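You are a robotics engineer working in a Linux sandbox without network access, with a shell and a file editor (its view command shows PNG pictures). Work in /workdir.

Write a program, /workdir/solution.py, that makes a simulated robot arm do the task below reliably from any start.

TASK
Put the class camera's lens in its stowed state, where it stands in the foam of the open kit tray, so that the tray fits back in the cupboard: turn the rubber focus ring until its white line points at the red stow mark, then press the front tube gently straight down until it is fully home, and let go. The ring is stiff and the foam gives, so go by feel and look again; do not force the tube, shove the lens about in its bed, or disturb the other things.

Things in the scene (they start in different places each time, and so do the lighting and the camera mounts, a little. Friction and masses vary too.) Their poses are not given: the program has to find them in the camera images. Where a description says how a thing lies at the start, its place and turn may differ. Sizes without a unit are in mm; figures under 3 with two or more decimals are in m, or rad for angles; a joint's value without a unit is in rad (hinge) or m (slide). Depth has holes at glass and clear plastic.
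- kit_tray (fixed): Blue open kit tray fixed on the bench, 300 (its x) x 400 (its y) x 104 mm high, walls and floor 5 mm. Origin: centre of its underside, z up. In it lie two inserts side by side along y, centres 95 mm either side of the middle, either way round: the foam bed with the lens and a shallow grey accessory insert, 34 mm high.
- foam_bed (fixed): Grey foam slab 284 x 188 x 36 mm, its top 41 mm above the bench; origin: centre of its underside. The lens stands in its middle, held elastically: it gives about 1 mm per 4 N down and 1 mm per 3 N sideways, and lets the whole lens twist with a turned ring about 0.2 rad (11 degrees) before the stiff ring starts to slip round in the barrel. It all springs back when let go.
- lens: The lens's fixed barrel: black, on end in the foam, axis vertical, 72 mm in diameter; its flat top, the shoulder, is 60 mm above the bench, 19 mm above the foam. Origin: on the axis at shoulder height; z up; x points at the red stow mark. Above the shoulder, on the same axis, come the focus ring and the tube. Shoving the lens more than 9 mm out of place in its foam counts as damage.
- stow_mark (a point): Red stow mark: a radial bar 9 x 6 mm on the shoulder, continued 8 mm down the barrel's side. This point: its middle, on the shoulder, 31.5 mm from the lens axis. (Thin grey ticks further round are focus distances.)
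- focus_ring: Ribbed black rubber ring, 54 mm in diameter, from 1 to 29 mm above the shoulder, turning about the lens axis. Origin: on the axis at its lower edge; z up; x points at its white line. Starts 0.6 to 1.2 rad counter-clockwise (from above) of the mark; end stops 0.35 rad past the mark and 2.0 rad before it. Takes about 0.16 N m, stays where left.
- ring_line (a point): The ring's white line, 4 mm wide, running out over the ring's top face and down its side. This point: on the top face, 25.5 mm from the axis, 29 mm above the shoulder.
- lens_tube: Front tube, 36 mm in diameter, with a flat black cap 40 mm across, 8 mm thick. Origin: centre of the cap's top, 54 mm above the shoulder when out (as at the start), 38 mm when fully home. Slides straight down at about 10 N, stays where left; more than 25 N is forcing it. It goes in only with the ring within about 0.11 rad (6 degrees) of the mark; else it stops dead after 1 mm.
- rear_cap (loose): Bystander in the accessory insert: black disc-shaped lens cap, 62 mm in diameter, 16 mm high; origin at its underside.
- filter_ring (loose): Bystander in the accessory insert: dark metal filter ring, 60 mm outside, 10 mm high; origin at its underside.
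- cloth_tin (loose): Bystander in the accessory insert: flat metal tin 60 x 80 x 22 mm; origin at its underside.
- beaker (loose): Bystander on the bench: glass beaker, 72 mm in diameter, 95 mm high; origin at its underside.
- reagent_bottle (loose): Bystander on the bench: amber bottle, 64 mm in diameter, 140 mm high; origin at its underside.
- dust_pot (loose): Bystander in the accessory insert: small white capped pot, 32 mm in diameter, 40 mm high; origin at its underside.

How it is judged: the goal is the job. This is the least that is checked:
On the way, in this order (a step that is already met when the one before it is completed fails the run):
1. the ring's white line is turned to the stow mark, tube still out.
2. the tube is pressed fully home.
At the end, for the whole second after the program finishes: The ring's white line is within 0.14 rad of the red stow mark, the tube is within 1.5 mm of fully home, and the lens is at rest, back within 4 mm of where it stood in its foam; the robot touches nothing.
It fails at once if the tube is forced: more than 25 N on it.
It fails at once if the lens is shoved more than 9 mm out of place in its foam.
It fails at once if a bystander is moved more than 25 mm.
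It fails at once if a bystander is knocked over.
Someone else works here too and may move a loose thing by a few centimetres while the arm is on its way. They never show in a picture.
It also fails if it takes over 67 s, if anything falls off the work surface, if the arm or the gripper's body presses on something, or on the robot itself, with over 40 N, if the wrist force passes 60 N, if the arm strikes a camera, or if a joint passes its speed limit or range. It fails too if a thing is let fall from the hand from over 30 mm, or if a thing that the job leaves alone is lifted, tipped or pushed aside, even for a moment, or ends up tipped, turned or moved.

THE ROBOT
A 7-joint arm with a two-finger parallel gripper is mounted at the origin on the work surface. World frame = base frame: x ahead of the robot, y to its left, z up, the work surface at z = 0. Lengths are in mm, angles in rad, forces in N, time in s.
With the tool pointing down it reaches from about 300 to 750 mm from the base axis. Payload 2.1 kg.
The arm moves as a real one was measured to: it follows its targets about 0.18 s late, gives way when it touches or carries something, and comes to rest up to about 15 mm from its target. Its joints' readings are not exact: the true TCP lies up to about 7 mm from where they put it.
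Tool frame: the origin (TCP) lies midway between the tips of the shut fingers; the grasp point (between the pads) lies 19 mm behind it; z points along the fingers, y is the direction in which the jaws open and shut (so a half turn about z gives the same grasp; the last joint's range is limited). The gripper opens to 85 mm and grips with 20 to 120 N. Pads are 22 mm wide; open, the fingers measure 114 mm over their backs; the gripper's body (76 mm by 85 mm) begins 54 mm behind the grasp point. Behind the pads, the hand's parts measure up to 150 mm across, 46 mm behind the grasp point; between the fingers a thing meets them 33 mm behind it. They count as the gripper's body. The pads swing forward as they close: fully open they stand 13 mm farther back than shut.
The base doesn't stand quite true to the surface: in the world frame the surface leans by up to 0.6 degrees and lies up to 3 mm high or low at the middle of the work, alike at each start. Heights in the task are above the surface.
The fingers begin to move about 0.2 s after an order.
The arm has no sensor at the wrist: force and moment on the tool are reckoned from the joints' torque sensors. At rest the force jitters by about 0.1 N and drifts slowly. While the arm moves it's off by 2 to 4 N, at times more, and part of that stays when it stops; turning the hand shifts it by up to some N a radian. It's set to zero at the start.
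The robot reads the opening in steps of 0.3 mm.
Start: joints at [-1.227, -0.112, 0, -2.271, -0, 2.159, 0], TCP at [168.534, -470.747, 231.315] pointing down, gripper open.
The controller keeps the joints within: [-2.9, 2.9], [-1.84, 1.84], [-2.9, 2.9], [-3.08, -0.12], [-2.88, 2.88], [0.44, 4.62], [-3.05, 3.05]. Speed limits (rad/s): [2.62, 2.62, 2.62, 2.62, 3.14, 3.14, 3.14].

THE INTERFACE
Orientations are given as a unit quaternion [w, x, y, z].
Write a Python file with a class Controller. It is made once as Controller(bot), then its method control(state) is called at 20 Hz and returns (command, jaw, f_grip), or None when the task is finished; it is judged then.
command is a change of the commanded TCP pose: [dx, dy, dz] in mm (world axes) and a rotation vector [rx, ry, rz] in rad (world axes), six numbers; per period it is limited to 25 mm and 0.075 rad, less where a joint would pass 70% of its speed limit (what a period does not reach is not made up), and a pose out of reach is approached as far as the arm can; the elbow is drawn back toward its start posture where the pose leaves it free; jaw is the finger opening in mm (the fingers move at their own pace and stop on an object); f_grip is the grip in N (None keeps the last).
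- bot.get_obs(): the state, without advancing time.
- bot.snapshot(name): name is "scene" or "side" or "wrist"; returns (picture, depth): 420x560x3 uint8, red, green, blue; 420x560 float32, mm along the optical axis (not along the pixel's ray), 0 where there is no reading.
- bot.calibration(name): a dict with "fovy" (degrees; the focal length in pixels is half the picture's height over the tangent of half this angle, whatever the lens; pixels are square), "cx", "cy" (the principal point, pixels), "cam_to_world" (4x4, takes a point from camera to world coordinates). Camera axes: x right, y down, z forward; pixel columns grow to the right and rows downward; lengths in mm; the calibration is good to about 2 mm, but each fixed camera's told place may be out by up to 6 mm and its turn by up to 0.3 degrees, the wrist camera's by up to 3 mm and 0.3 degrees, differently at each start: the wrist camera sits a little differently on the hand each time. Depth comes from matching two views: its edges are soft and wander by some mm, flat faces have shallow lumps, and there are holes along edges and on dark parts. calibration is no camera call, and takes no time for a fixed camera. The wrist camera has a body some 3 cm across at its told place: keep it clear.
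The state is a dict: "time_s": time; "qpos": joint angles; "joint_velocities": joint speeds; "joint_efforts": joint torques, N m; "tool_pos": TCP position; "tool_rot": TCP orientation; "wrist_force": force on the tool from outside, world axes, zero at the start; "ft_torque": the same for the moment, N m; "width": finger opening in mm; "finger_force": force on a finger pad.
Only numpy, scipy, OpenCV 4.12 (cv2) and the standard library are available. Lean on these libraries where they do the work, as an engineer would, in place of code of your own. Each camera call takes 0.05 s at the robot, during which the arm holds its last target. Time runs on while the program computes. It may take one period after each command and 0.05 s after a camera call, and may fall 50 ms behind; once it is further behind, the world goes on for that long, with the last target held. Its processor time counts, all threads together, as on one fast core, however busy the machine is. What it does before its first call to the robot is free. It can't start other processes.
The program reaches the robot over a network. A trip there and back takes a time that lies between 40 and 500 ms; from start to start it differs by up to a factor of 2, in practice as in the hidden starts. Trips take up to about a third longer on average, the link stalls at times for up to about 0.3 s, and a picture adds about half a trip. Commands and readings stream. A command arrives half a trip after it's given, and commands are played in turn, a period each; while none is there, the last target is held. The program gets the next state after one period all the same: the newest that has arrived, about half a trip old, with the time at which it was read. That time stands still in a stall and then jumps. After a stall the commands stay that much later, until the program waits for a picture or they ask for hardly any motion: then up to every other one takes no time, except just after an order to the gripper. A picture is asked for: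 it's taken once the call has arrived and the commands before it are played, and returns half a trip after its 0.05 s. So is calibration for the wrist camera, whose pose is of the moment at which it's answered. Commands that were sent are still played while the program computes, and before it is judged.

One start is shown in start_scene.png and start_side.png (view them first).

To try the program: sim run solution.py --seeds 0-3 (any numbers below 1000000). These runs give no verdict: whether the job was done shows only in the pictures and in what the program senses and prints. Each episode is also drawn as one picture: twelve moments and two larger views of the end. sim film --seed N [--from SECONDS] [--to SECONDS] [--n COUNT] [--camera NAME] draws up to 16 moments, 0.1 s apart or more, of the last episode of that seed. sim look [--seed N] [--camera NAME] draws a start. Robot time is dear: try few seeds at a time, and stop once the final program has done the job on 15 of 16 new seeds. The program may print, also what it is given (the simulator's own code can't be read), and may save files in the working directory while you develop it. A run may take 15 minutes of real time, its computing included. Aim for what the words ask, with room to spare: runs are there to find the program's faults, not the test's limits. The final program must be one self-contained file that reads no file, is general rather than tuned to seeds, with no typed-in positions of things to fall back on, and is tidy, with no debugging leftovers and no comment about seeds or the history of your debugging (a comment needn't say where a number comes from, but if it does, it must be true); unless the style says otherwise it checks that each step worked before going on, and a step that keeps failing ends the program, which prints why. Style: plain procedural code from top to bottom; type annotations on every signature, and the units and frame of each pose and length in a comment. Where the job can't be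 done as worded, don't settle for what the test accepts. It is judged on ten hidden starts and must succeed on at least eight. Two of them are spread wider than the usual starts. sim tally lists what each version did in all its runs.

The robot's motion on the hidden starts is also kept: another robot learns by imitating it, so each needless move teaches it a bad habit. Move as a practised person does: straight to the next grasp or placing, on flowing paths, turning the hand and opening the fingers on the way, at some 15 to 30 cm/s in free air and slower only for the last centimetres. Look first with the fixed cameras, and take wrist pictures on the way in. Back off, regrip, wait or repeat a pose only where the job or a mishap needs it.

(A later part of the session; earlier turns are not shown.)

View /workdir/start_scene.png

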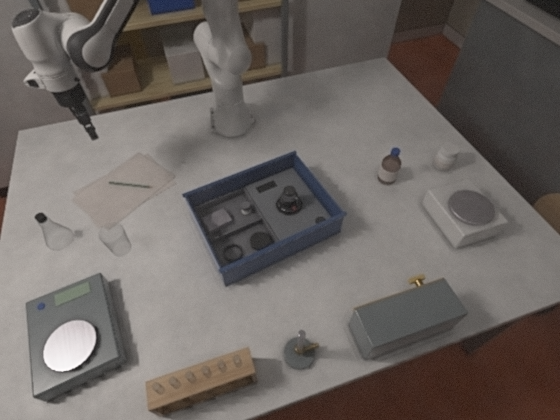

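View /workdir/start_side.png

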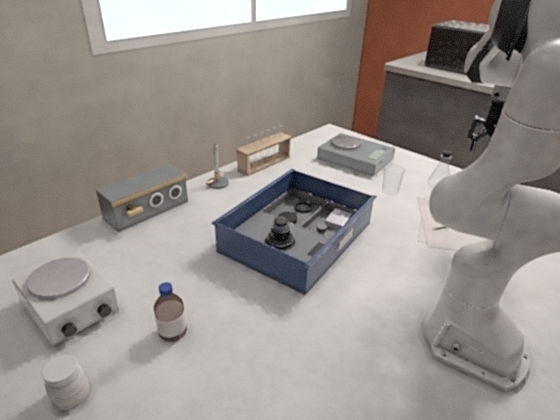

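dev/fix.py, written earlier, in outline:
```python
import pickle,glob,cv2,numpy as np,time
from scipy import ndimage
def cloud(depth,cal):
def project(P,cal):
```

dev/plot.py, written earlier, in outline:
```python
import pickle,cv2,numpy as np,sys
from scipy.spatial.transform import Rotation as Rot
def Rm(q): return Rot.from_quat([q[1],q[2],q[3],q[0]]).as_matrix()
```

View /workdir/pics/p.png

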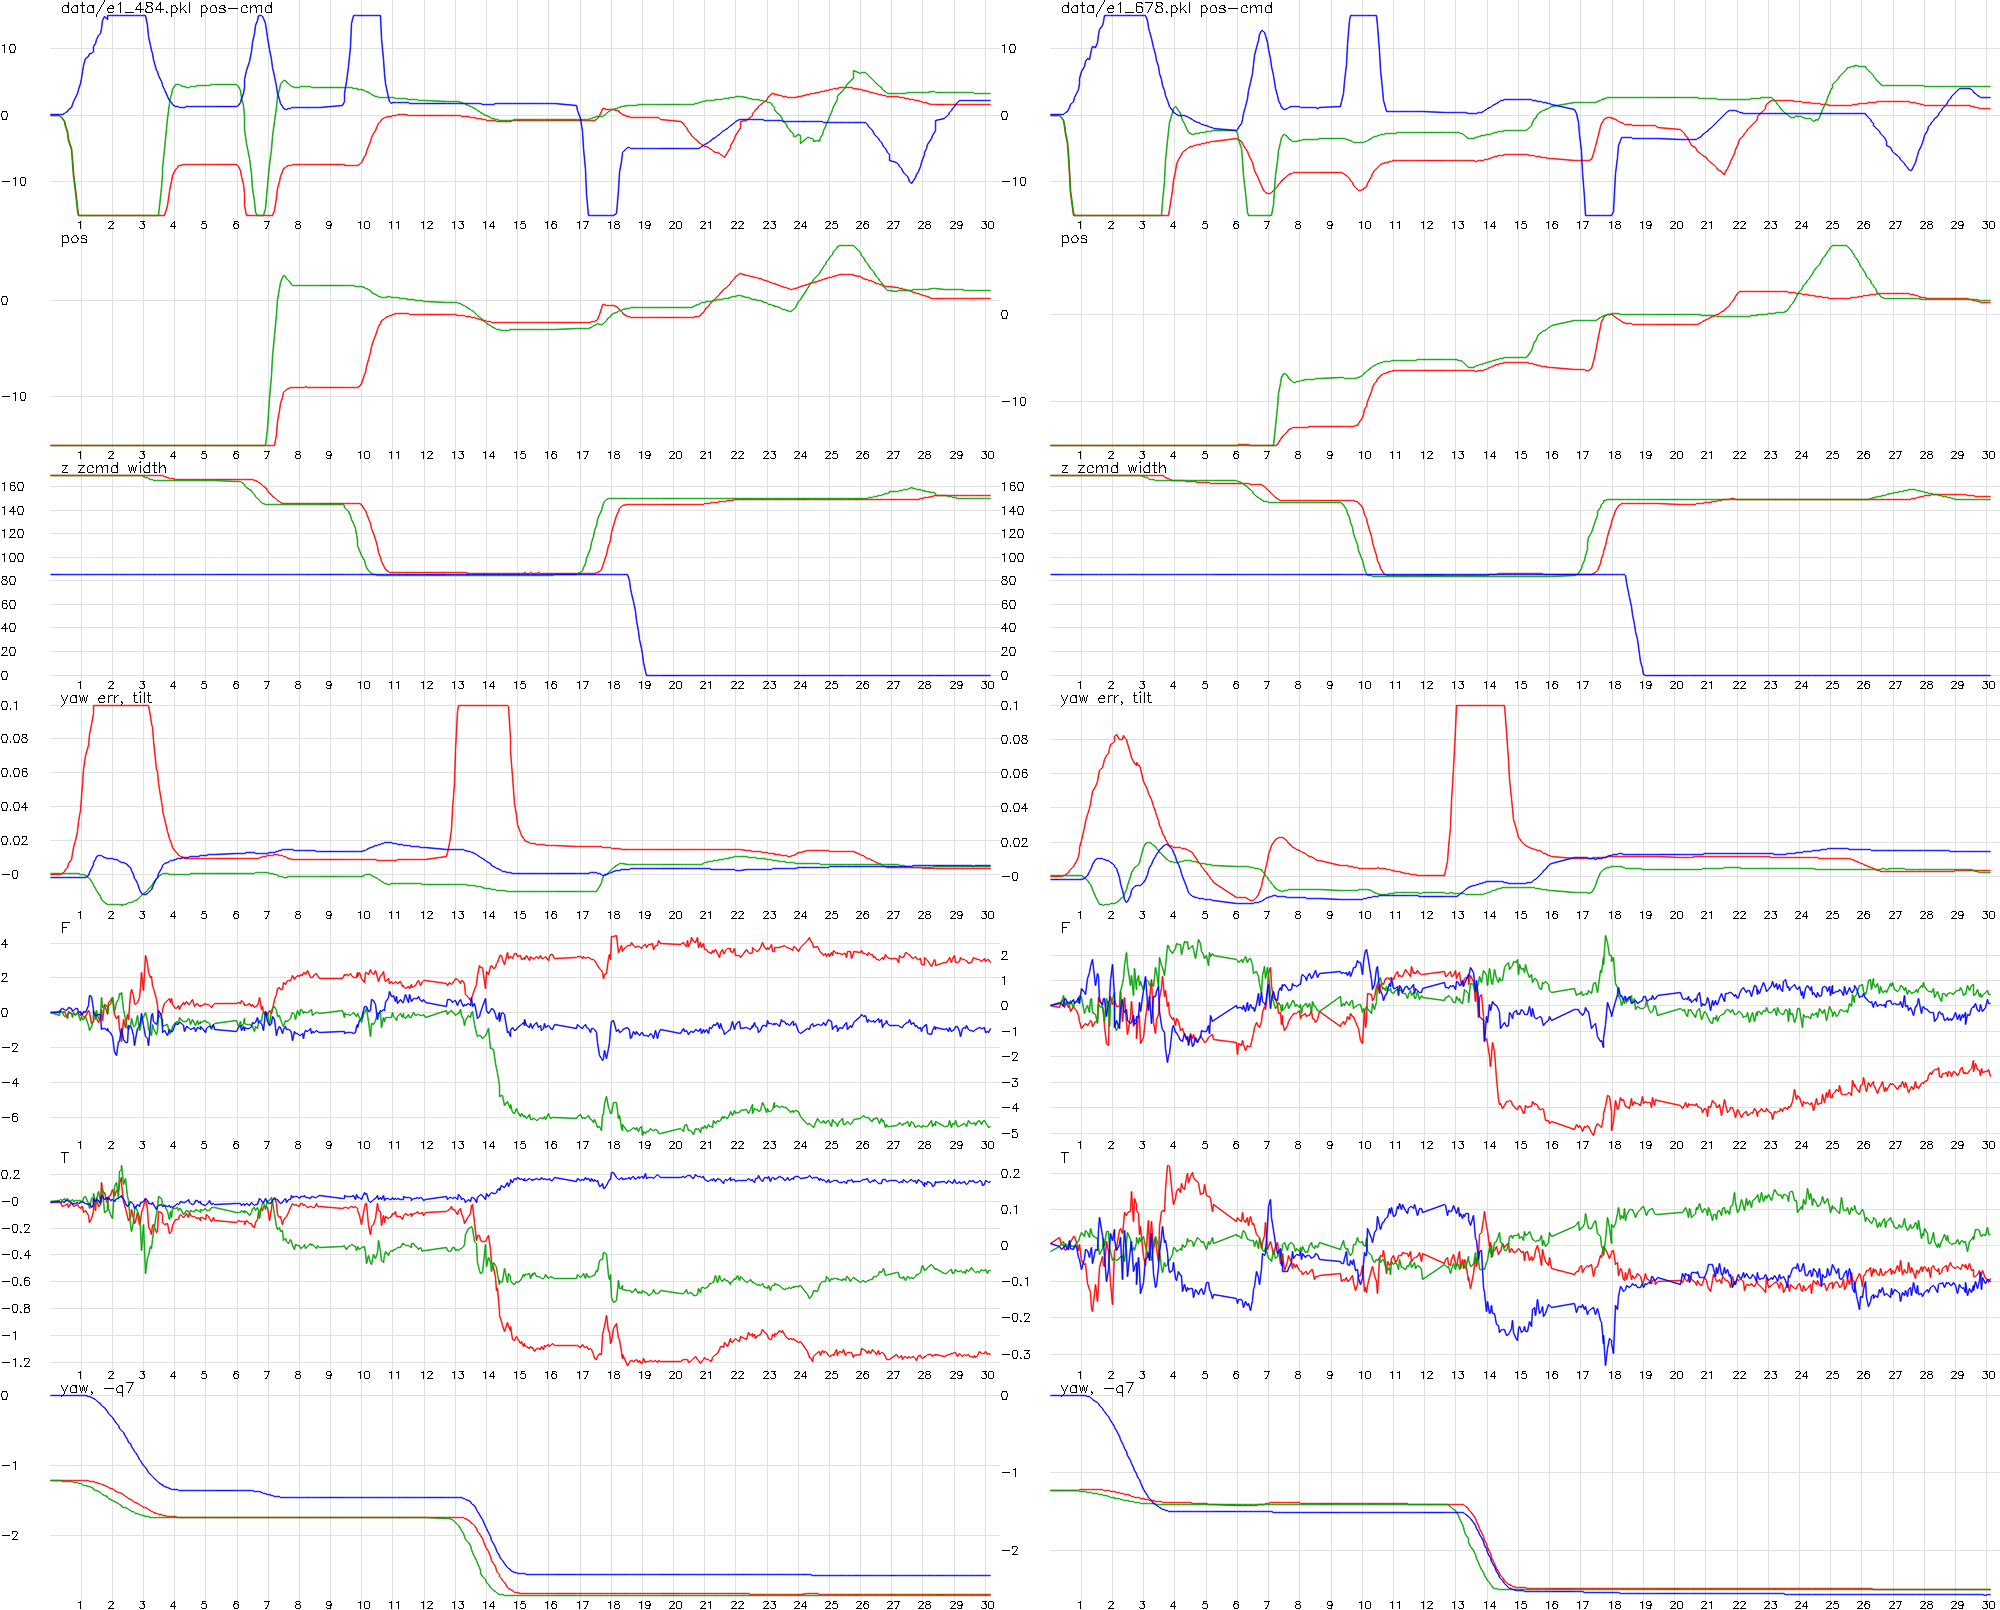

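```bash
cd /workdir; cat > dev/w.py <<'E'
import pickle,glob,cv2,numpy as np,time,sys
from scipy.optimize import least_squares
from scipy import ndimage
sys.path.insert(0,'dev')
from fix import cloud,project
def sdf(P,c,tube):
    r=np.hypot(P[:,0]-c[0],P[:,1]-c[1]); z=P[:,2]-c[2]
    out=z+19
    for R,top,bot in ((36,0,-50),(27,29,-50),(18,tube,-50),(20,tube,tube-8)):
        a=r-R; b=np.maximum(z-top,bot-z)
        out=np.minimum(out,np.hypot(np.maximum(a,0),np.maximum(b,0))+np.minimum(np.maximum(a,b),0))
    return out
def fit(dep,cal,c):
    P=cloud(dep,cal); r=np.hypot(*(P[:,:2]-c[:2]).T)
    foam=np.median(P[(r>48)&(r<75),2])
    Q=P[(r<50)&(P[:,2]<foam+78)]
    cap=Q[Q[:,2]>foam+68]; c0=np.r_[np.median(cap[:,:2],0),foam+19]
    Q=Q[::max(1,len(Q)//3000)]
    s=least_squares(lambda c:sdf(Q,c,54),c0,loss='cauchy',f_scale=1.0)
    return s.x,foam,cap.mean(0),np.median(cap[:,2]),np.mean(abs(s.fun)<1.5)
if __name__=='__main__':
  np.set_printoptions(precision=1,suppress=True)
  rows=[]
  for f in sys.argv[1:]:
    log,pics=pickle.load(open(f,'rb')); row=[];row2=[]
    for (im,dep),cal,o,o2 in pics:
        t=time.time();c,foam,cm,top,q=fit(dep,cal,pics[2][2]['tool_pos']);t=time.time()-t
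        print(c,'foam+19 %.1f'%(foam+19),cm[:2]-c[:2],'top-54 %.1f'%(top-54),'%.2f %.3f'%(q,t),o['tool_pos'],o['time_s'],o2['time_s'])
        from plot import Rm
        print('      handeye',Rm(o['tool_rot']).T@(cal['cam_to_world'][:3,3]-o['tool_pos']))
        u0=project(c+[0,0,25],cal).astype(int)-90; K=3
        big=cv2.resize(im[u0[1]:u0[1]+180,u0[0]:u0[0]+180,::-1],None,fx=K,fy=K,interpolation=cv2.INTER_CUBIC)
        big=cv2.copyMakeBorder(big,0,540-big.shape[0],0,0,0)
        row2.append(big.copy())
        a=np.linspace(0,6.283,60)
        for R,z in((36,0),(27,29),(20,54)):
            for p in (project(c+np.c_[R*np.cos(a),R*np.sin(a),z+0*a],cal)-u0+.5)*K-.5: cv2.circle(big,tuple(p.round().astype(int)),1,(0,255,0),-1)
        row.append(big)
    rows+=[np.hstack(row[:4]),np.hstack(row2[:4])]
  cv2.imwrite('pics/a.png',np.vstack(rows))
E
python3 dev/w.py data/e1_*
```

View /workdir/pics/a.png

```text
[ 483.4 -133.9   66.9] foam+19 67.1 [-0.4  1.4] top-54 66.5 0.87 0.183 [ 453.5 -165.5  166.2] 5.675 5.9417
      handeye [ -74.7  -24.  -142.9]
[ 484.2 -134.2   67. ] foam+19 67.7 [0.4 2.1] top-54 66.6 0.92 0.125 [ 482.8 -132.9  146. ] 9.0917 9.3417
      handeye [ -74.6  -24.  -143. ]
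[ 484.  -133.8   66.4] foam+19 66.8 [-0.3  2.7] top-54 66.1 0.87 0.107 [ 490.4 -134.6   86.7] 12.4083 12.6583
      handeye [ -74.6  -24.  -142.9]
[ 481.9 -133.9   66.7] foam+19 67.1 [2.9 2.2] top-54 66.3 0.87 0.079 [ 489.6 -137.4   86.7] 16.625 16.8583
      handeye [ -74.6  -24.  -143. ]
[ 481.9 -134.    67.2] foam+19 67.2 [8.8 1.9] top-54 66.6 0.92 0.091 [ 490.1 -135.1  145. ] 19.9417 20.175
      handeye [ -74.6  -24.  -143. ]
[674.9  55.   65.2] foam+19 65.9 [-0.8  0.9] top-54 65.4 0.85 0.102 [667.2  11.1 162.5] 5.7 5.925
      handeye [ -74.7  -24.1 -142.9]
[675.4  54.9  65.9] foam+19 66.5 [-0.6  2.1] top-54 66.0 0.90 0.082 [669.5  54.7 148. ] 9.0167 9.2417
      handeye [ -74.6  -24.1 -142.9]
[675.   55.3  66.2] foam+19 66.1 [-1.5  2.9] top-54 66.3 0.85 0.078 [675.9  56.8  84.4] 12.3583 12.575
      handeye [ -74.6  -24.  -143. ]
[674.2  57.2  66.5] foam+19 66.6 [2.1 2.1] top-54 66.4 0.86 0.098 [676.   61.2  85.2] 16.475 16.725
      handeye [ -74.5  -24.1 -142.9]
[674.5  56.7  66.3] foam+19 66.0 [8. 2.] top-54 66.2 0.92 0.079 [681.2  62.  145.4] 19.8917 20.125
      handeye [ -74.6  -24.  -143. ]
```

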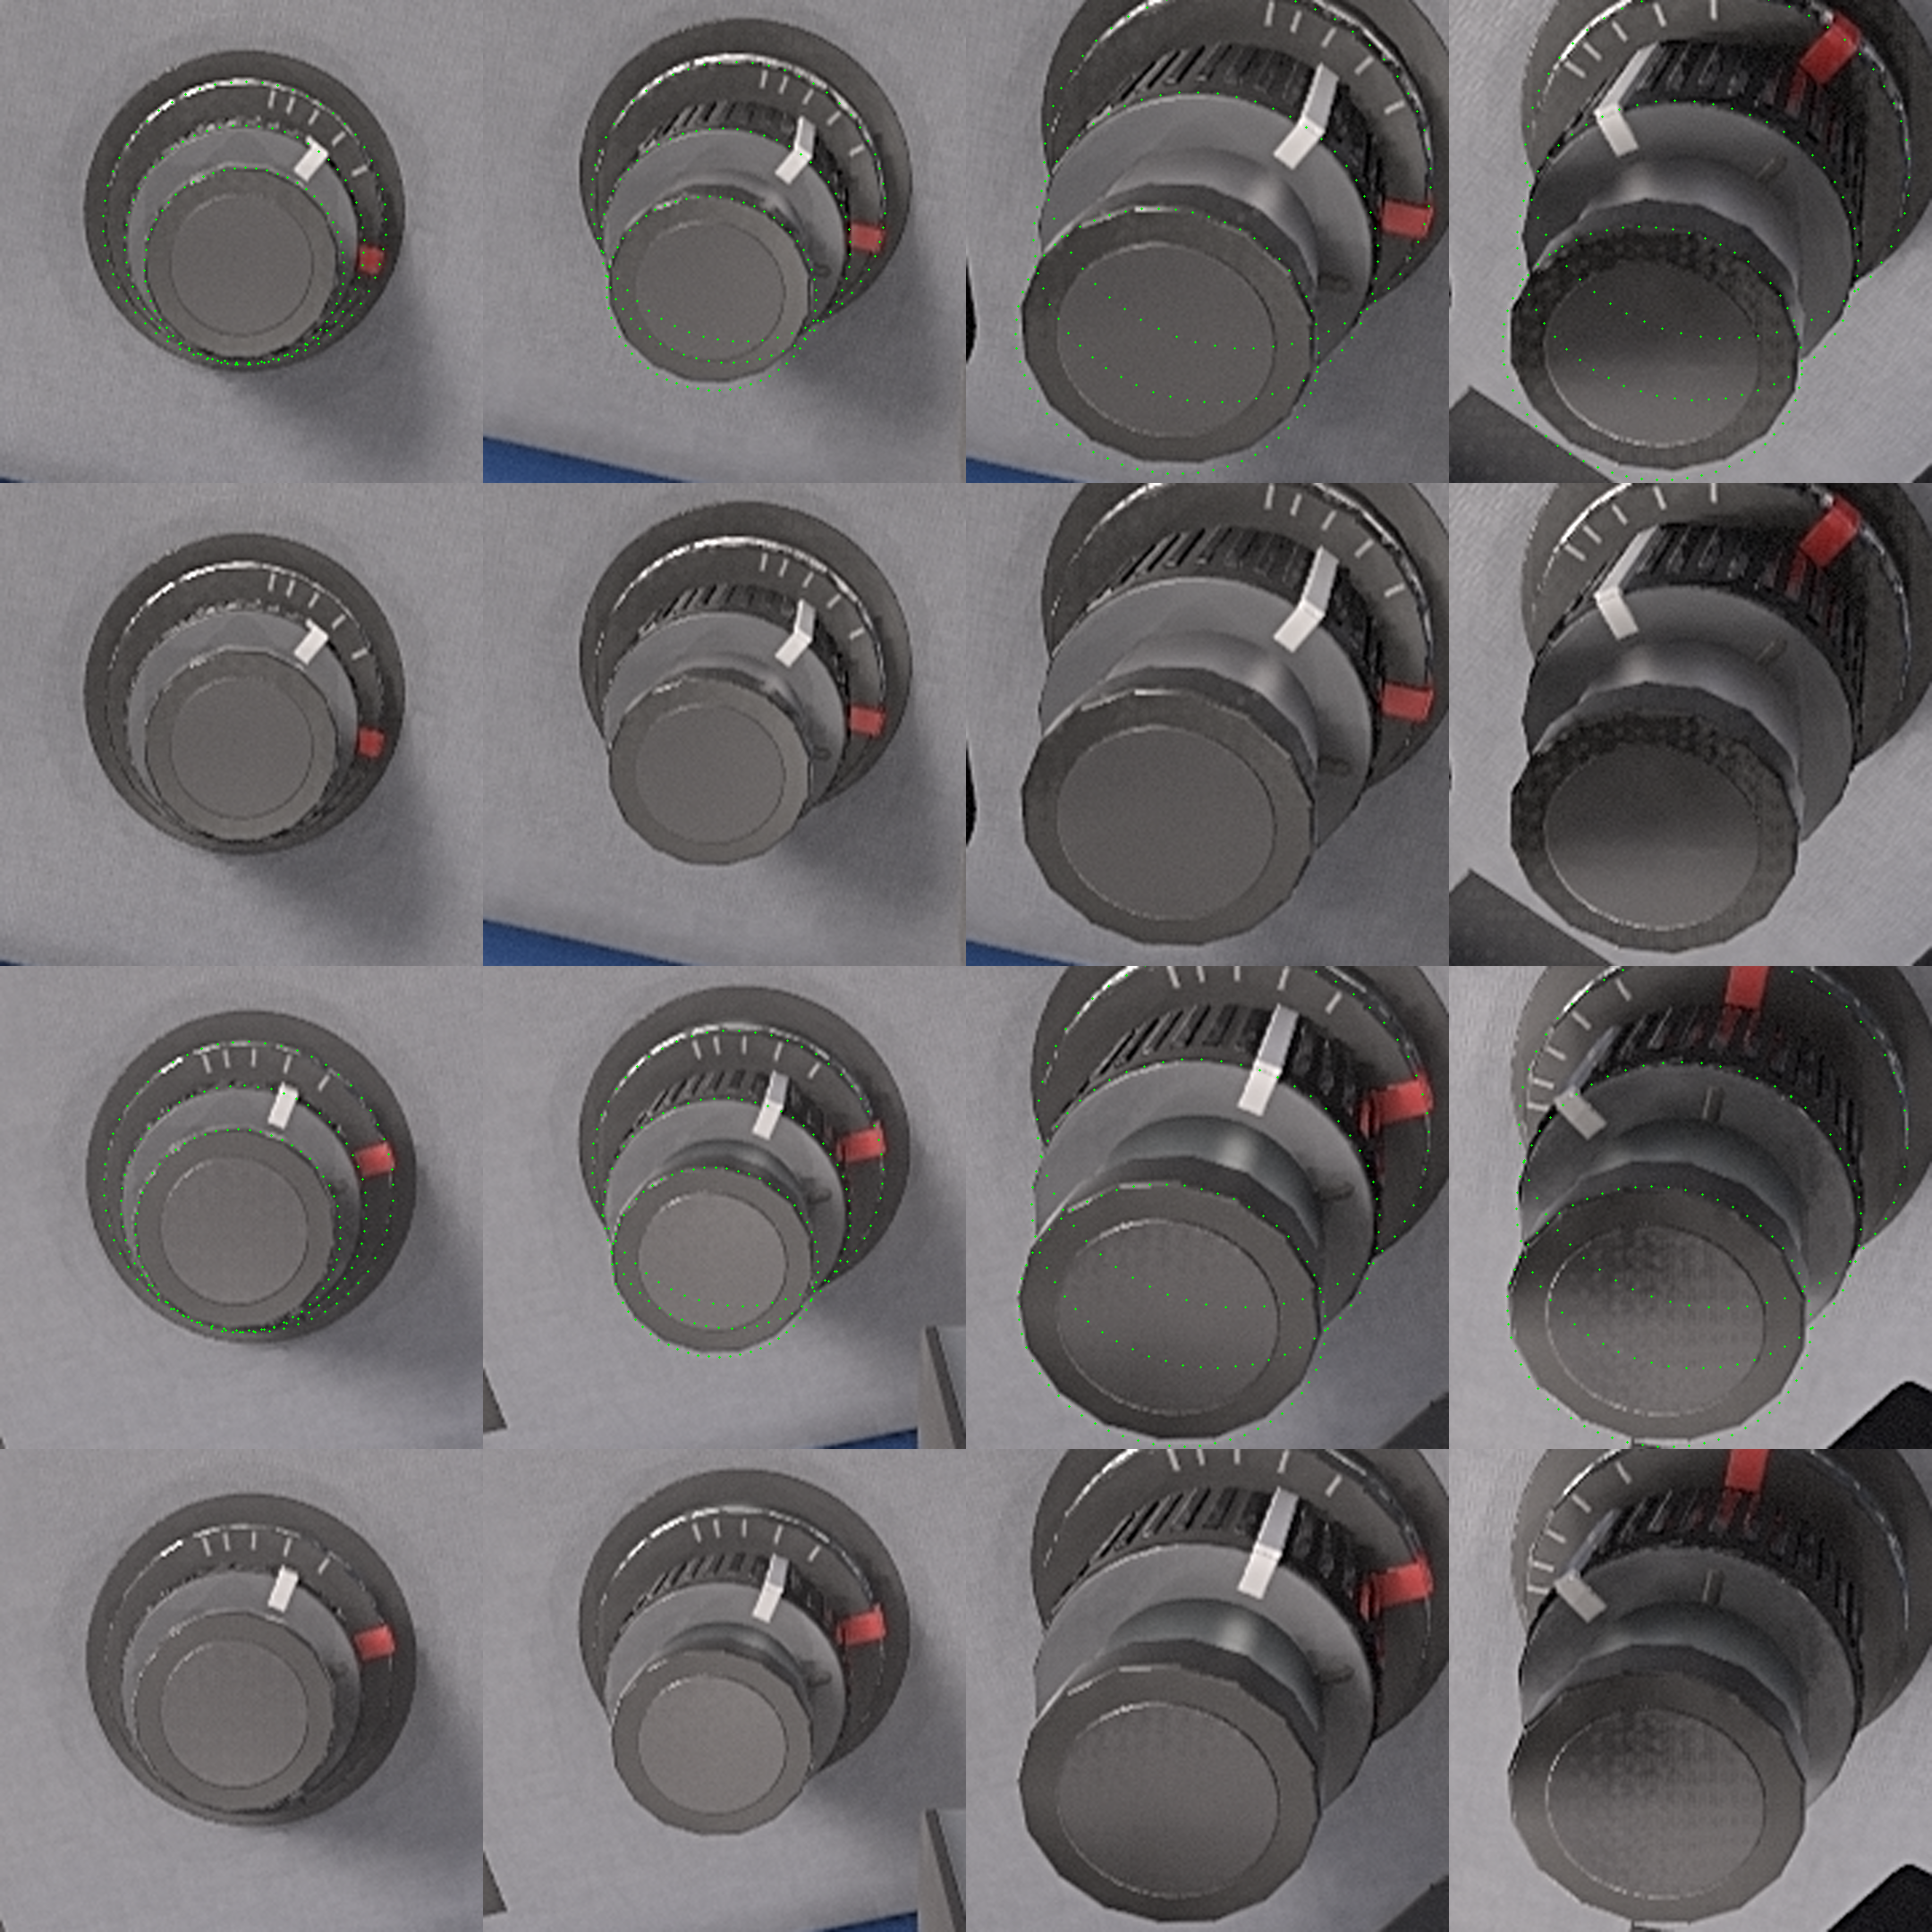

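```bash
cd /workdir; cat > solution.py <<'E'
"""Stow the lens: turn its focus ring to the red mark, then press its tube home.

Lengths are in mm, angles in rad, forces in N and times in s. Positions are in the world
(base) frame unless a comment says otherwise. A bearing or a yaw is an angle about world z,
counter-clockwise from world x; the hand's yaw is the bearing of the tool's x axis.
"""
from collections import deque
from collections.abc import Generator
from dataclasses import dataclass
from typing import Any

import cv2
import numpy as np
from scipy import ndimage
from scipy.optimize import least_squares
from scipy.spatial.transform import Rotation

Command = tuple[np.ndarray, float, float]  # pose change (mm, rad; world axes), jaw (mm), grip (N)
Steps = Generator[Command, None, Any]      # one command per control period

# The lens. Heights in mm along its axis from the shoulder, radii in mm from that axis.
FOAM_Z, RING_Z, TUBE_OUT_Z, TUBE_HOME_Z = -19.0, 29.0, 54.0, 38.0
BARREL_R, RING_R, TUBE_R, CAP_R = 36.0, 27.0, 18.0, 20.0
CAP_THICKNESS = 8.0        # mm
SHOULDER_HEIGHT = 60.0     # mm above the bench
FOAM_STIFFNESS = 4.0       # N/mm, downward
FOAM_TWIST = 0.2           # rad the barrel follows the ring before the ring slips
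TYPICAL_OFFSET = 0.9       # rad from the mark to the line at the start

# TCP heights, mm above the shoulder.
LOOK_Z, GRASP_Z, READY_Z, LEAVE_Z = 105.0, 12.0, 72.0, 90.0

# The hand and the arm.
PERIOD = 0.05              # s
JAW_OPEN = 85.0            # mm
GRIP = 40.0                # N
WRIST_LIMIT = 2.9          # rad, usable range of the last joint either way
LINE_IN_HAND = 2.4         # rad from the hand's yaw to the line: toward the camera, beside a pad
ARM_STIFFNESS = 1.0        # N per mm of command against the lens

# What counts as done, and how hard to try.
TURN_TOLERANCE = 0.035     # rad between line and mark, while the ring is held
PRESS_TOLERANCE = 0.07     # rad between line and mark, to go on to the press
HOME_TOLERANCE = 1.0       # mm of tube still out
PRESS_LIMITS = (18.0, 20.0, 21.0)  # N, for the first and any further presses
TRIES = 3


class StepFailed(Exception):
    """A step did not work and trying again will not help."""


@dataclass
class Arm:
    bot: Any
    state: dict[str, Any]
    camera_in_tool: np.ndarray   # 4x4, wrist camera frame to tool frame, mm
    wrist_optics: dict[str, Any]
    unseen: deque                # shifts (mm, world) sent too recently to show in the state
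    jaw: float = JAW_OPEN        # mm, the opening last ordered


@dataclass
class Lens:
    origin: np.ndarray   # mm, world: on the axis at shoulder height
    tube: float          # mm, top of the cap above the shoulder
    mark: float | None   # rad, world bearing of the red mark; None if it is not in view
    line: float | None   # rad, world bearing of the white line; None if it is not in view


# ---------------------------------------------------------------- geometry

def wrap(angle: float | np.ndarray) -> float | np.ndarray:
    return (angle + np.pi) % (2 * np.pi) - np.pi


def bearing(vector: np.ndarray) -> float:
    return float(np.arctan2(vector[1], vector[0]))


def tool_pose(state: dict[str, Any]) -> np.ndarray:
    """4x4, tool frame to world, mm."""
    pose = np.eye(4)
    pose[:3, :3] = Rotation.from_quat(np.roll(state["tool_rot"], -1)).as_matrix()
    pose[:3, 3] = state["tool_pos"]
    return pose


def hand_yaw(state: dict[str, Any]) -> float:
    return bearing(tool_pose(state)[:, 0])


def focal_length(camera: dict[str, Any], image: np.ndarray) -> float:
    """In pixels."""
    return image.shape[0] / 2 / np.tan(np.radians(camera["fovy"]) / 2)


def point_cloud(depth: np.ndarray, camera: dict[str, Any], stride: int) -> np.ndarray:
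    """The readings of every stride-th row and column as Nx3 points, mm, world."""
    rows, cols = stride * np.array(np.nonzero(depth[::stride, ::stride]))
    focal, pose = focal_length(camera, depth), camera["cam_to_world"]
    rays = np.c_[(cols - camera["cx"]) / focal, (rows - camera["cy"]) / focal, np.ones(len(rows))]
    return (rays * depth[rows, cols, None]) @ pose[:3, :3].T + pose[:3, 3]


# ---------------------------------------------------------------- seeing

BEARINGS = np.linspace(-np.pi, np.pi, 628, endpoint=False)  # rad, sampled round the lens axis
BEARING_STEP = BEARINGS[1] - BEARINGS[0]


def unroll(picture: np.ndarray, depth: np.ndarray, camera: dict[str, Any], origin: np.ndarray,
           lean: Rotation, radii: np.ndarray, height: float) -> tuple[np.ndarray, np.ndarray]:
    """Colours on circles round the lens axis (radius x bearing x RGB), and the bearings in view.

    origin is in mm, world; lean turns the lens's axes into the world's; radii and height are in
    mm in the lens frame.
    """
    circle = np.c_[np.cos(BEARINGS), np.sin(BEARINGS), np.zeros(len(BEARINGS))]
    points = (radii[:, None, None] * circle + [0, 0, height]) @ lean.as_matrix().T + origin
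    pose = camera["cam_to_world"]
    seen = (points - pose[:3, 3]) @ pose[:3, :3]  # mm, camera frame
    pixels = seen[..., :2] / seen[..., 2:] * focal_length(camera, picture)
    pixels = (pixels + [camera["cx"], camera["cy"]]).astype(np.float32)
    colours = cv2.remap(picture, pixels, None, cv2.INTER_LINEAR).astype(float)
    reading = cv2.remap(depth, pixels, None, cv2.INTER_NEAREST)
    hidden = (reading > 0) & (reading < 0.92 * seen[..., 2])
    return colours, hidden.mean(axis=0) < 0.5


def find_stripe(signal: np.ndarray, in_view: np.ndarray, width: float,
                least: float) -> float | None:
    """World bearing (rad) of the strongest radial stripe about width rad wide in an unrolled
    signal, or None if none stands out from both its sides by least."""
    profile = np.median(signal, axis=0)
    count = round(width / BEARING_STEP)
    smooth = ndimage.uniform_filter1d(profile, count // 2, mode="wrap")
    sides = np.maximum(np.roll(smooth, count), np.roll(smooth, -count))
    contrast = (smooth - sides) * in_view
    peak = int(contrast.argmax())
    if contrast[peak] < least:
        return None
    near = np.arange(-count, count + 1)
    half_height = smooth[peak] - contrast[peak] / 2
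    weight = np.clip(profile.take(peak + near, mode="wrap") - half_height, 0, contrast[peak] / 4)
    return float(wrap(BEARINGS[peak] + BEARING_STEP * np.average(near, weights=weight)))


def redness(colours: np.ndarray) -> np.ndarray:
    return colours[..., 0] - colours[..., 1:].mean(axis=-1)


def spot_lens(depth: np.ndarray, camera: dict[str, Any]) -> np.ndarray | None:
    """The lens origin (mm, world) in a fixed camera's depth: a slim tower with foam all round."""
    reach, cell = 850.0, 6.0  # mm: how far from the base to search, and the plan grid's pitch
    points = point_cloud(depth, camera, 1)
    points = points[(np.hypot(points[:, 0], points[:, 1]) < reach) & (points[:, 2] > -20)]
    high = points[points[:, 2] > SHOULDER_HEIGHT + 25]
    cells = tuple(((high[:, :2] + reach) / cell).astype(int).T)
    plan = np.zeros((int(2 * reach / cell) + 1,) * 2, bool)
    plan[cells] = True
    labels, count = ndimage.label(plan, np.ones((3, 3)))
    best, best_share = None, 0.6
    for label in range(1, count + 1):
        tower = high[labels[cells] == label]
        if len(tower) < 25 or np.ptp(tower[:, :2], axis=0).max() > 2.5 * BARREL_R:
            continue
        top = np.percentile(tower[:, 2], 90)
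        if abs(top - SHOULDER_HEIGHT - TUBE_OUT_Z) > 20:
            continue
        axis = tower[tower[:, 2] > top - CAP_THICKNESS, :2].mean(axis=0)
        distance = np.hypot(*(points[:, :2] - axis).T)
        around = points[(distance > 50) & (distance < 80), 2]
        foam = around[abs(around - (top - TUBE_OUT_Z + FOAM_Z)) < 14]
        if len(foam) > max(50, best_share * len(around)):
            best, best_share = np.r_[axis, np.median(foam) - FOAM_Z], len(foam) / len(around)
    return best


def survey(bot: Any) -> tuple[np.ndarray, float | None]:
    """Rough lens origin (mm, world) and mark bearing (rad, world) from the fixed cameras."""
    for name in ("scene", "side") * 2:
        picture, depth = bot.snapshot(name)
        camera = bot.calibration(name)
        origin = spot_lens(depth, camera)
        if origin is not None:
            colours, in_view = unroll(cv2.GaussianBlur(picture, (0, 0), 1.0), depth, camera, origin,
                                      Rotation.identity(), np.linspace(30, 36, 3), 0.0)
            return origin, find_stripe(redness(colours), in_view, 0.5, 3.0)
    raise StepFailed("the fixed cameras show no lens standing in foam")


def model_distance(pose: np.ndarray, points: np.ndarray, tube: float) -> np.ndarray:
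    """Signed distance (mm) of world points from the lens in its foam. pose holds the origin
    (mm, world) and the lean (rad about world x and y); tube is in mm above the shoulder."""
    local = (points - pose[:3]) @ Rotation.from_rotvec([*pose[3:], 0]).as_matrix()
    radius, z = np.hypot(local[:, 0], local[:, 1]), local[:, 2]
    distance = z - FOAM_Z
    for size, bottom, top in ((BARREL_R, -np.inf, 0), (RING_R, -np.inf, RING_Z),
                              (TUBE_R, -np.inf, tube), (CAP_R, tube - CAP_THICKNESS, tube)):
        out, up = radius - size, np.maximum(z - top, bottom - z)
        cylinder = np.hypot(out.clip(0), up.clip(0)) + np.maximum(out, up).clip(max=0)
        distance = np.minimum(distance, cylinder)
    return distance


def measure_lens(picture: np.ndarray, depth: np.ndarray, camera: dict[str, Any],
                 guess: np.ndarray) -> Lens | None:
    """Fit the lens, whose origin is near guess (mm, world), to a wrist view and read its marks."""
    points = point_cloud(depth, camera, 3)
    distance = np.hypot(*(points[:, :2] - guess[:2]).T)
    foam = points[(distance > 50) & (distance < 80) & (points[:, 2] < guess[2]), 2]
    if len(foam) < 100:
        return None
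    shoulder = np.median(foam) - FOAM_Z  # mm, world z
    height = points[:, 2] - shoulder
    level = points[(height > TUBE_HOME_Z - 4) & (height < TUBE_OUT_Z + 4)]
    axis = guess[:2]
    for within in (CAP_R + 10, CAP_R + 4, CAP_R):
        cap = level[np.hypot(*(level[:, :2] - axis).T) < within]
        if len(cap) < 30:
            return None
        axis = np.median(cap[:, :2], axis=0)
    top = np.median(cap[:, 2])  # mm, world z

    near = points[(np.hypot(*(points[:, :2] - axis).T) < 65) & (points[:, 2] < top + 4)]
    near = near[::len(near) // 2000 + 1]
    fit = least_squares(model_distance, [*axis, shoulder, 0, 0], args=(near, top - shoulder),
                        loss="cauchy", x_scale=[1, 1, 1, 0.02, 0.02], ftol=1e-4, max_nfev=30)
    if np.mean(abs(fit.fun) < 2.0) < 0.6:
        return None
    origin, lean = fit.x[:3], Rotation.from_rotvec([*fit.x[3:], 0])

    colours, in_view = unroll(picture, depth, camera, origin, lean, np.linspace(31, 35, 5), 0.0)
    mark = find_stripe(redness(colours), in_view, 6 / 33, 15.0)
    colours, in_view = unroll(picture, depth, camera, origin, lean, np.linspace(23, 26, 5), RING_Z)
    line = find_stripe(colours.min(axis=-1), in_view, 4 / 24.5, 20.0)
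    return Lens(origin, float(top - origin[2]), mark, line)


def look(arm: Arm, guess: np.ndarray, need_marks: bool = True) -> Lens:
    """Measure the lens near guess (mm, world) with the wrist camera."""
    for _ in range(TRIES):
        picture, depth = arm.bot.snapshot("wrist")
        arm.state = arm.bot.get_obs()
        arm.unseen.clear()
        camera = dict(arm.wrist_optics, cam_to_world=tool_pose(arm.state) @ arm.camera_in_tool)
        lens = measure_lens(picture, depth, camera, guess)
        if lens is not None and (not need_marks or None not in (lens.mark, lens.line)):
            return lens
    raise StepFailed("the wrist camera cannot make out the lens and its marks")


def misalignment(lens: Lens) -> float:
    """How far the line is counter-clockwise of the mark, rad."""
    return float(wrap(lens.line - lens.mark))


# ---------------------------------------------------------------- moving

def connect(bot: Any) -> Arm:
    """Learn where the wrist camera sits, and from that call's length how late the state runs."""
    before = bot.get_obs()["time_s"]
    optics = bot.calibration("wrist")
    state = bot.get_obs()
    trip = np.clip(state["time_s"] - before, 0.15, 0.7)  # s
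    delay = 1.3 * trip + 0.3  # s from a command until the state shows it, the arm's lag included
    camera_in_tool = np.linalg.inv(tool_pose(state)) @ optics["cam_to_world"]
    return Arm(bot, state, camera_in_tool, optics, deque(maxlen=round(delay / PERIOD)))


def send(arm: Arm, shift: np.ndarray, turn: float = 0.0) -> Command:
    """One period's command: shift in mm, world axes; turn in rad about world z."""
    arm.unseen.append(shift)
    return np.r_[shift, 0.0, 0.0, turn], arm.jaw, GRIP


def steer(arm: Arm, goal: np.ndarray) -> np.ndarray:
    """A shift (mm, world) toward goal (mm, world) by a part of the error that the commands
    still under way do not cover. It makes up for the arm stopping short of its target."""
    error = goal - arm.state["tool_pos"]
    error -= error.clip(-0.5, 0.5)
    uncovered = error - sum(arm.unseen, np.zeros(3))
    return 0.2 * uncovered.clip(np.minimum(error, 0), np.maximum(error, 0)).clip(-8, 8)


def pace(cruise: float, ramp: float) -> np.ndarray:
    """Each period's share of a move that would take cruise s at top speed, eased over ramp s."""
    shares = np.convolve(np.ones(max(1, round(cruise / PERIOD))),
                         np.hanning(round(ramp / PERIOD) + 2)[1:-1])
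    return shares / shares.sum()


def fly(arm: Arm, goal: np.ndarray, turn: float) -> Steps:
    """Arc across the bench and down to goal (mm, world), turning the hand by turn (rad)."""
    shift = goal - arm.state["tool_pos"]
    u = np.linspace(0, 1, 200)[:, None]
    arc = np.hstack([(2 * u - u ** 2) * shift[:2], u ** 2 * shift[2]])  # mm from the start, world
    along = np.r_[0, np.linalg.norm(np.diff(arc, axis=0), axis=1).cumsum()]
    shares = pace(max(along[-1] / 280, abs(turn) / 1.2), 0.9)
    stations = np.r_[0, shares.cumsum()] * along[-1]
    path = np.column_stack([np.interp(stations, along, coordinate) for coordinate in arc.T])
    for step, share in zip(np.diff(path, axis=0), shares):
        yield send(arm, step, turn * share)


def slide(arm: Arm, goal: np.ndarray, turn: float = 0.0, shut_above: float = np.inf) -> Steps:
    """Go up or down the lens axis to goal (mm, world), steering on to that axis and turning by
    turn (rad). The fingers are told to shut once the TCP is sent above shut_above (mm, world z)."""
    z = arm.state["tool_pos"][2]
    rise = goal[2] - z
    for share in pace(max(abs(rise) / 120, abs(turn) / 1.0), 0.8):
        z += rise * share
        if z > shut_above:
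            arm.jaw = 0.0
        yield send(arm, np.r_[steer(arm, goal)[:2], rise * share], turn * share)


def settle(arm: Arm, goal: np.ndarray) -> Steps:
    """Steer until the TCP is within 3 mm of goal (mm, world)."""
    for _ in range(round(5.0 / PERIOD)):
        if np.linalg.norm(goal - arm.state["tool_pos"]) < 3.0:
            return
        yield send(arm, steer(arm, goal))
    raise StepFailed("the arm does not come to its place at the lens")


def work_fingers(arm: Arm, jaw: float, least: float, most: float, readings: int = 1) -> Steps:
    """Order jaw (mm) and stand until so many readings in a row lie from least to most (mm)."""
    arm.jaw = jaw
    times = set()
    for _ in range(round(2.5 / PERIOD)):
        times = times | {arm.state["time_s"]} if least <= arm.state["width"] <= most else set()
        if len(times) >= readings:
            return
        yield send(arm, np.zeros(3))
    raise StepFailed(f"the fingers stand at {arm.state['width']:.0f} mm, "
                     f"not between {least:.0f} and {most:.0f} mm")


def twist(arm: Arm, turn: float) -> Steps:
    """Turn the hand on the spot by turn (rad about world z), as far as its last joint allows."""
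    wrist = arm.state["qpos"][6]  # grows as the hand turns clockwise
    turn = np.clip(turn, wrist - WRIST_LIMIT - 0.1, wrist + WRIST_LIMIT + 0.1)
    for share in np.r_[pace(abs(turn) / 0.8, 0.5), np.zeros(6)]:
        yield send(arm, np.zeros(3), turn * share)


# ---------------------------------------------------------------- the job

def above(origin: np.ndarray, height: float) -> np.ndarray:
    """The point (mm, world) on the lens axis, height mm above the shoulder."""
    return origin + [0.0, 0.0, height]


def ring_turn(offset: float) -> float:
    """The hand's turn (rad) that takes up the foam's twist and then slips the ring by -offset."""
    return -offset - np.sign(offset) * FOAM_TWIST


def leave_room(wrist: float, offset: float) -> float:
    """The last joint's angle (rad) nearest to wrist from which the whole ring turn fits."""
    turn = ring_turn(offset)
    return float(np.clip(wrist, -WRIST_LIMIT + max(turn, 0), WRIST_LIMIT + min(turn, 0)))


def approach(arm: Arm) -> Steps:
    """Find the lens, fly above it with the wrist camera on the side of its marks, and look."""
    origin, mark = survey(arm.bot)
    if mark is None:
        mark = bearing(origin)
    # With the hand pointing down, its yaw is the arm's bearing less the last joint's angle.
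    wrist = wrap(bearing(origin) - (mark + TYPICAL_OFFSET - LINE_IN_HAND) + 0.7) - 0.7
    yaw = bearing(origin) - leave_room(wrist, TYPICAL_OFFSET)
    yield from fly(arm, above(origin, LOOK_Z), yaw - hand_yaw(arm.state))
    return look(arm, origin)


def turn_ring(arm: Arm, lens: Lens) -> Steps:
    """Grip the ring, turn it until the camera shows line on mark, let go, rise and look again."""
    offset = misalignment(lens)
    yield from work_fingers(arm, JAW_OPEN, JAW_OPEN - 10, np.inf)
    wrist = arm.state["qpos"][6]
    wanted = wrist - wrap(lens.line - LINE_IN_HAND - hand_yaw(arm.state))
    grasp = above(lens.origin, GRASP_Z)
    yield from slide(arm, grasp, wrist - leave_room(wanted, offset))
    yield from settle(arm, grasp)
    yield from work_fingers(arm, 0.0, 2 * RING_R - 5, 2 * RING_R + 4, readings=3)

    turn = ring_turn(offset)
    for _ in range(TRIES):
        yield from twist(arm, turn)
        held = look(arm, lens.origin, need_marks=False)
        if None in (held.mark, held.line) or abs(misalignment(held)) < TURN_TOLERANCE:
            break
        offset = misalignment(held)
        # Going on, the foam is wound up already; going back, it must first unwind.
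        turn = -offset if offset * turn < 0 else -offset - np.sign(offset) * 2 * FOAM_TWIST

    yield from work_fingers(arm, JAW_OPEN, 2 * RING_R + 6, np.inf)
    yield from slide(arm, above(lens.origin, READY_Z), shut_above=lens.origin[2] + TUBE_OUT_Z + 8)
    return look(arm, lens.origin)


def press_tube(arm: Arm, lens: Lens, limit: float) -> Steps:
    """Press the cap down with the shut fingertips until it stops, then rise and look again.

    The arm gives like a spring, so the force still to come is known from the commands under way.
    Holding that and the force felt below limit (N) is safe however late the readings are.
    """
    yield from work_fingers(arm, 0.0, 0.0, 5.0)
    zero = arm.state["wrist_force"][2]
    forces, heights = deque(maxlen=3), deque(maxlen=8)
    for _ in range(round(10.0 / PERIOD)):
        forces.append(arm.state["wrist_force"][2] - zero)
        force = np.mean(forces)
        z = arm.state["tool_pos"][2] - lens.origin[2]  # mm above the shoulder
        heights.append(z + force / FOAM_STIFFNESS)     # as it would be if the foam did not give
        if force > limit - 2.5 and heights[0] - heights[-1] < 0.3:
            break
        if heights[-1] < TUBE_HOME_Z - 10:
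            break
        room = (limit - force) / ARM_STIFFNESS + sum(shift[2] for shift in arm.unseen)  # mm
        down = np.clip(0.25 * room, -1.0, 1.25)
        yield send(arm, np.r_[steer(arm, lens.origin)[:2], -down])
    yield from slide(arm, above(lens.origin, LEAVE_Z + limit / ARM_STIFFNESS))
    return look(arm, lens.origin)


def stow_lens(arm: Arm) -> Steps:
    lens = yield from approach(arm)
    for limit in PRESS_LIMITS:
        for _ in range(TRIES):
            if abs(misalignment(lens)) < PRESS_TOLERANCE:
                break
            lens = yield from turn_ring(arm, lens)
        if abs(misalignment(lens)) >= PRESS_TOLERANCE:
            raise StepFailed(f"the line stays {misalignment(lens):+.2f} rad from the mark")
        lens = yield from press_tube(arm, lens, limit)
        if lens.tube - TUBE_HOME_Z < HOME_TOLERANCE:
            print(f"Stowed: line {misalignment(lens):+.3f} rad from the mark, "
                  f"tube {lens.tube - TUBE_HOME_Z:+.1f} mm from home.")
            return
    raise StepFailed(f"the tube stays {lens.tube - TUBE_HOME_Z:.1f} mm from home")


def run(arm: Arm) -> Steps:
    """Do the job; if a step keeps failing, say why and leave the lens free."""
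    try:
        yield from stow_lens(arm)
    except StepFailed as failure:
        print(f"Stopped: {failure}.")
        arm.jaw = JAW_OPEN
        for share in np.r_[np.zeros(12), pace(0.5, 0.8)]:
            yield send(arm, np.array([0.0, 0.0, 60.0 * share]))


class Controller:
    def __init__(self, bot: Any) -> None:
        self.arm = connect(bot)
        self.steps = run(self.arm)

    def control(self, state: dict[str, Any]) -> Command | None:
        self.arm.state = state
        return next(self.steps, None)
E
cat > dev/tail.py <<'E'

# ---- development logging
import pickle as _pk, time as _tm
_LOG=[];_PICS=[];_FIX=[]
_ml=measure_lens
def measure_lens(picture,depth,camera,guess):
    t=_tm.process_time(); l=_ml(picture,depth,camera,guess); t=_tm.process_time()-t
    st=_A[0].state
    _PICS.append(((picture,depth),camera,st,guess,l))
    if l is None: print('look None')
    else: print('t=%.1f look org %s tube %.1f mark %s line %s off %s | tcp-org %s yaw %.2f q7 %.2f w %.1f cpu %.2f'%(st['time_s'],l.origin.round(1),l.tube,l.mark and round(l.mark,3),l.line and round(l.line,3),None if None in (l.mark,l.line) else round(misalignment(l),3),(st['tool_pos']-l.origin).round(1),hand_yaw(st),st['qpos'][6],st['width'],t))
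    return l
_sp=spot_lens
_sv=survey
def survey(bot):
    class B:
        def snapshot(s,n):
            p=bot.snapshot(n); _FIX.append((p,bot.calibration(n))); return p
        def calibration(s,n): return bot.calibration(n)
    r=_sv(B()); print('survey',r[0].round(1),r[1],'delay ticks',_A[0].unseen.maxlen); return r
_A=[]
_C=Controller
class Controller(_C):
    def __init__(s,bot):
        super().__init__(bot); _A.append(s.arm); s.cmd=np.r_[s.arm.state['tool_pos'],hand_yaw(s.arm.state)]
    def control(s,st):
        c=super().control(st)
        if c is None:
            tag='%d_%d'%tuple(_PICS[0][3][:2]) if _PICS else 'x'
            print('log',tag)
            _pk.dump((_LOG,_PICS,_FIX),open('/workdir/data/r_%s.pkl'%tag,'wb')); return None
        s.cmd=s.cmd+np.r_[c[0][:3],c[0][5]]; _LOG.append((st,s.cmd.copy(),c[1])); return c
E
cat > dev/off.py <<'E'
import sys,pickle,glob,time,numpy as np
sys.path.insert(0,'.')
import solution as S
np.set_printoptions(precision=2,suppress=True)
for f in sorted(glob.glob('data/start*')):
    d=pickle.load(open(f,'rb'))
    class B:
        def snapshot(s,n): return d[n]
        def calibration(s,n): return d[n+'_cal']
    t=time.time();print(S.survey(B()),time.time()-t,S.spot_lens(d['side'][1],d['side_cal']))
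for f in sorted(glob.glob('data/e1*')):
    log,pics=pickle.load(open(f,'rb'))
    for (im,dep),cal,o,_ in pics:
        t=time.time();l=S.measure_lens(im,dep,cal,np.r_[pics[2][2]['tool_pos'][:2]+[8,-8],60]);print(l,l and S.misalignment(l),time.time()-t)
E
python3 dev/off.py
```

```text
(array([678.26,  62.67,  60.12]), 0.4291018143673271) 0.11981701850891113 [668.21  67.32  57.72]
(array([ 484.58, -126.22,   67.08]), -0.5935089940094604) 0.10353517532348633 [ 477.09 -121.86   49.89]
(array([674.92, 113.09,  62.82]), -0.21453198437980037) 0.07410359382629395 [662.02 126.63  67.28]
(array([523.78, -63.85,  62.1 ]), -0.2920597226100088) 0.09878396987915039 [523.4  -59.62  58.21]
(array([ 626.67, -158.65,   68.24]), -0.44899016068282727) 0.1063084602355957 [ 617.69 -152.48   55.63]
(array([ 562.2 , -123.38,   60.43]), 0.04027432198359726) 0.08244824409484863 [ 549.34 -115.91   68.23]
(array([664.06, -54.74,  66.09]), -0.08071778217773318) 0.10616683959960938 [651.93 -44.05  65.09]
(array([632.33,  21.18,  65.27]), -0.21097429434397785) 0.10507559776306152 [629.34  31.75  64.03]
Lens(origin=array([ 483.36, -133.96,   66.92]), tube=53.484074751158644, mark=-0.4090608855336364, line=0.7330702129497326) 1.142131098483369 0.05002093315124512
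Lens(origin=array([ 484.06, -134.07,   67.  ]), tube=53.42686091737964, mark=-0.41234615344416525, line=0.720365194453711) 1.1327113478978763 0.027517318725585938
Lens(origin=array([ 483.97, -133.91,   66.54]), tube=53.49062006320558, mark=-0.41634366026102354, line=0.712711786695218) 1.129055446956242 0.032464027404785156
Lens(origin=array([ 481.96, -133.81,   66.69]), tube=53.44242135314067, mark=-0.41501717893999057, line=0.7094781324775399) 1.1244953114175305 0.027370691299438477
Lens(origin=array([ 481.95, -134.17,   67.1 ]), tube=53.272897572171345, mark=-0.41043147785325473, line=0.7188349869241892) 1.1292664647774444 0.027197837829589844
Lens(origin=array([675.32,  55.2 ,  64.94]), tube=54.39845645395866, mark=0.41552965365568006, line=1.352925377841621) 0.937395724185941 0.023240089416503906
Lens(origin=array([675.72,  54.68,  65.77]), tube=54.25353319070763, mark=0.42778118930216413, line=1.3506847396007071) 0.9229035502985425 0.019659996032714844
Lens(origin=array([675.32,  55.12,  66.  ]), tube=54.22647676700605, mark=0.4238526441309771, line=1.345466227874681) 0.9216135837437038 0.019466876983642578
Lens(origin=array([674.33,  57.19,  66.25]), tube=54.10505570645289, mark=0.42251665582673814, line=1.3542754927658587) 0.931758836939121 0.027100801467895508
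Lens(origin=array([674.7 ,  56.51,  65.92]), tube=54.04935443740435, mark=0.4360501937433967, line=1.3612090234106526) 0.9251588296672555 0.020037174224853516
```

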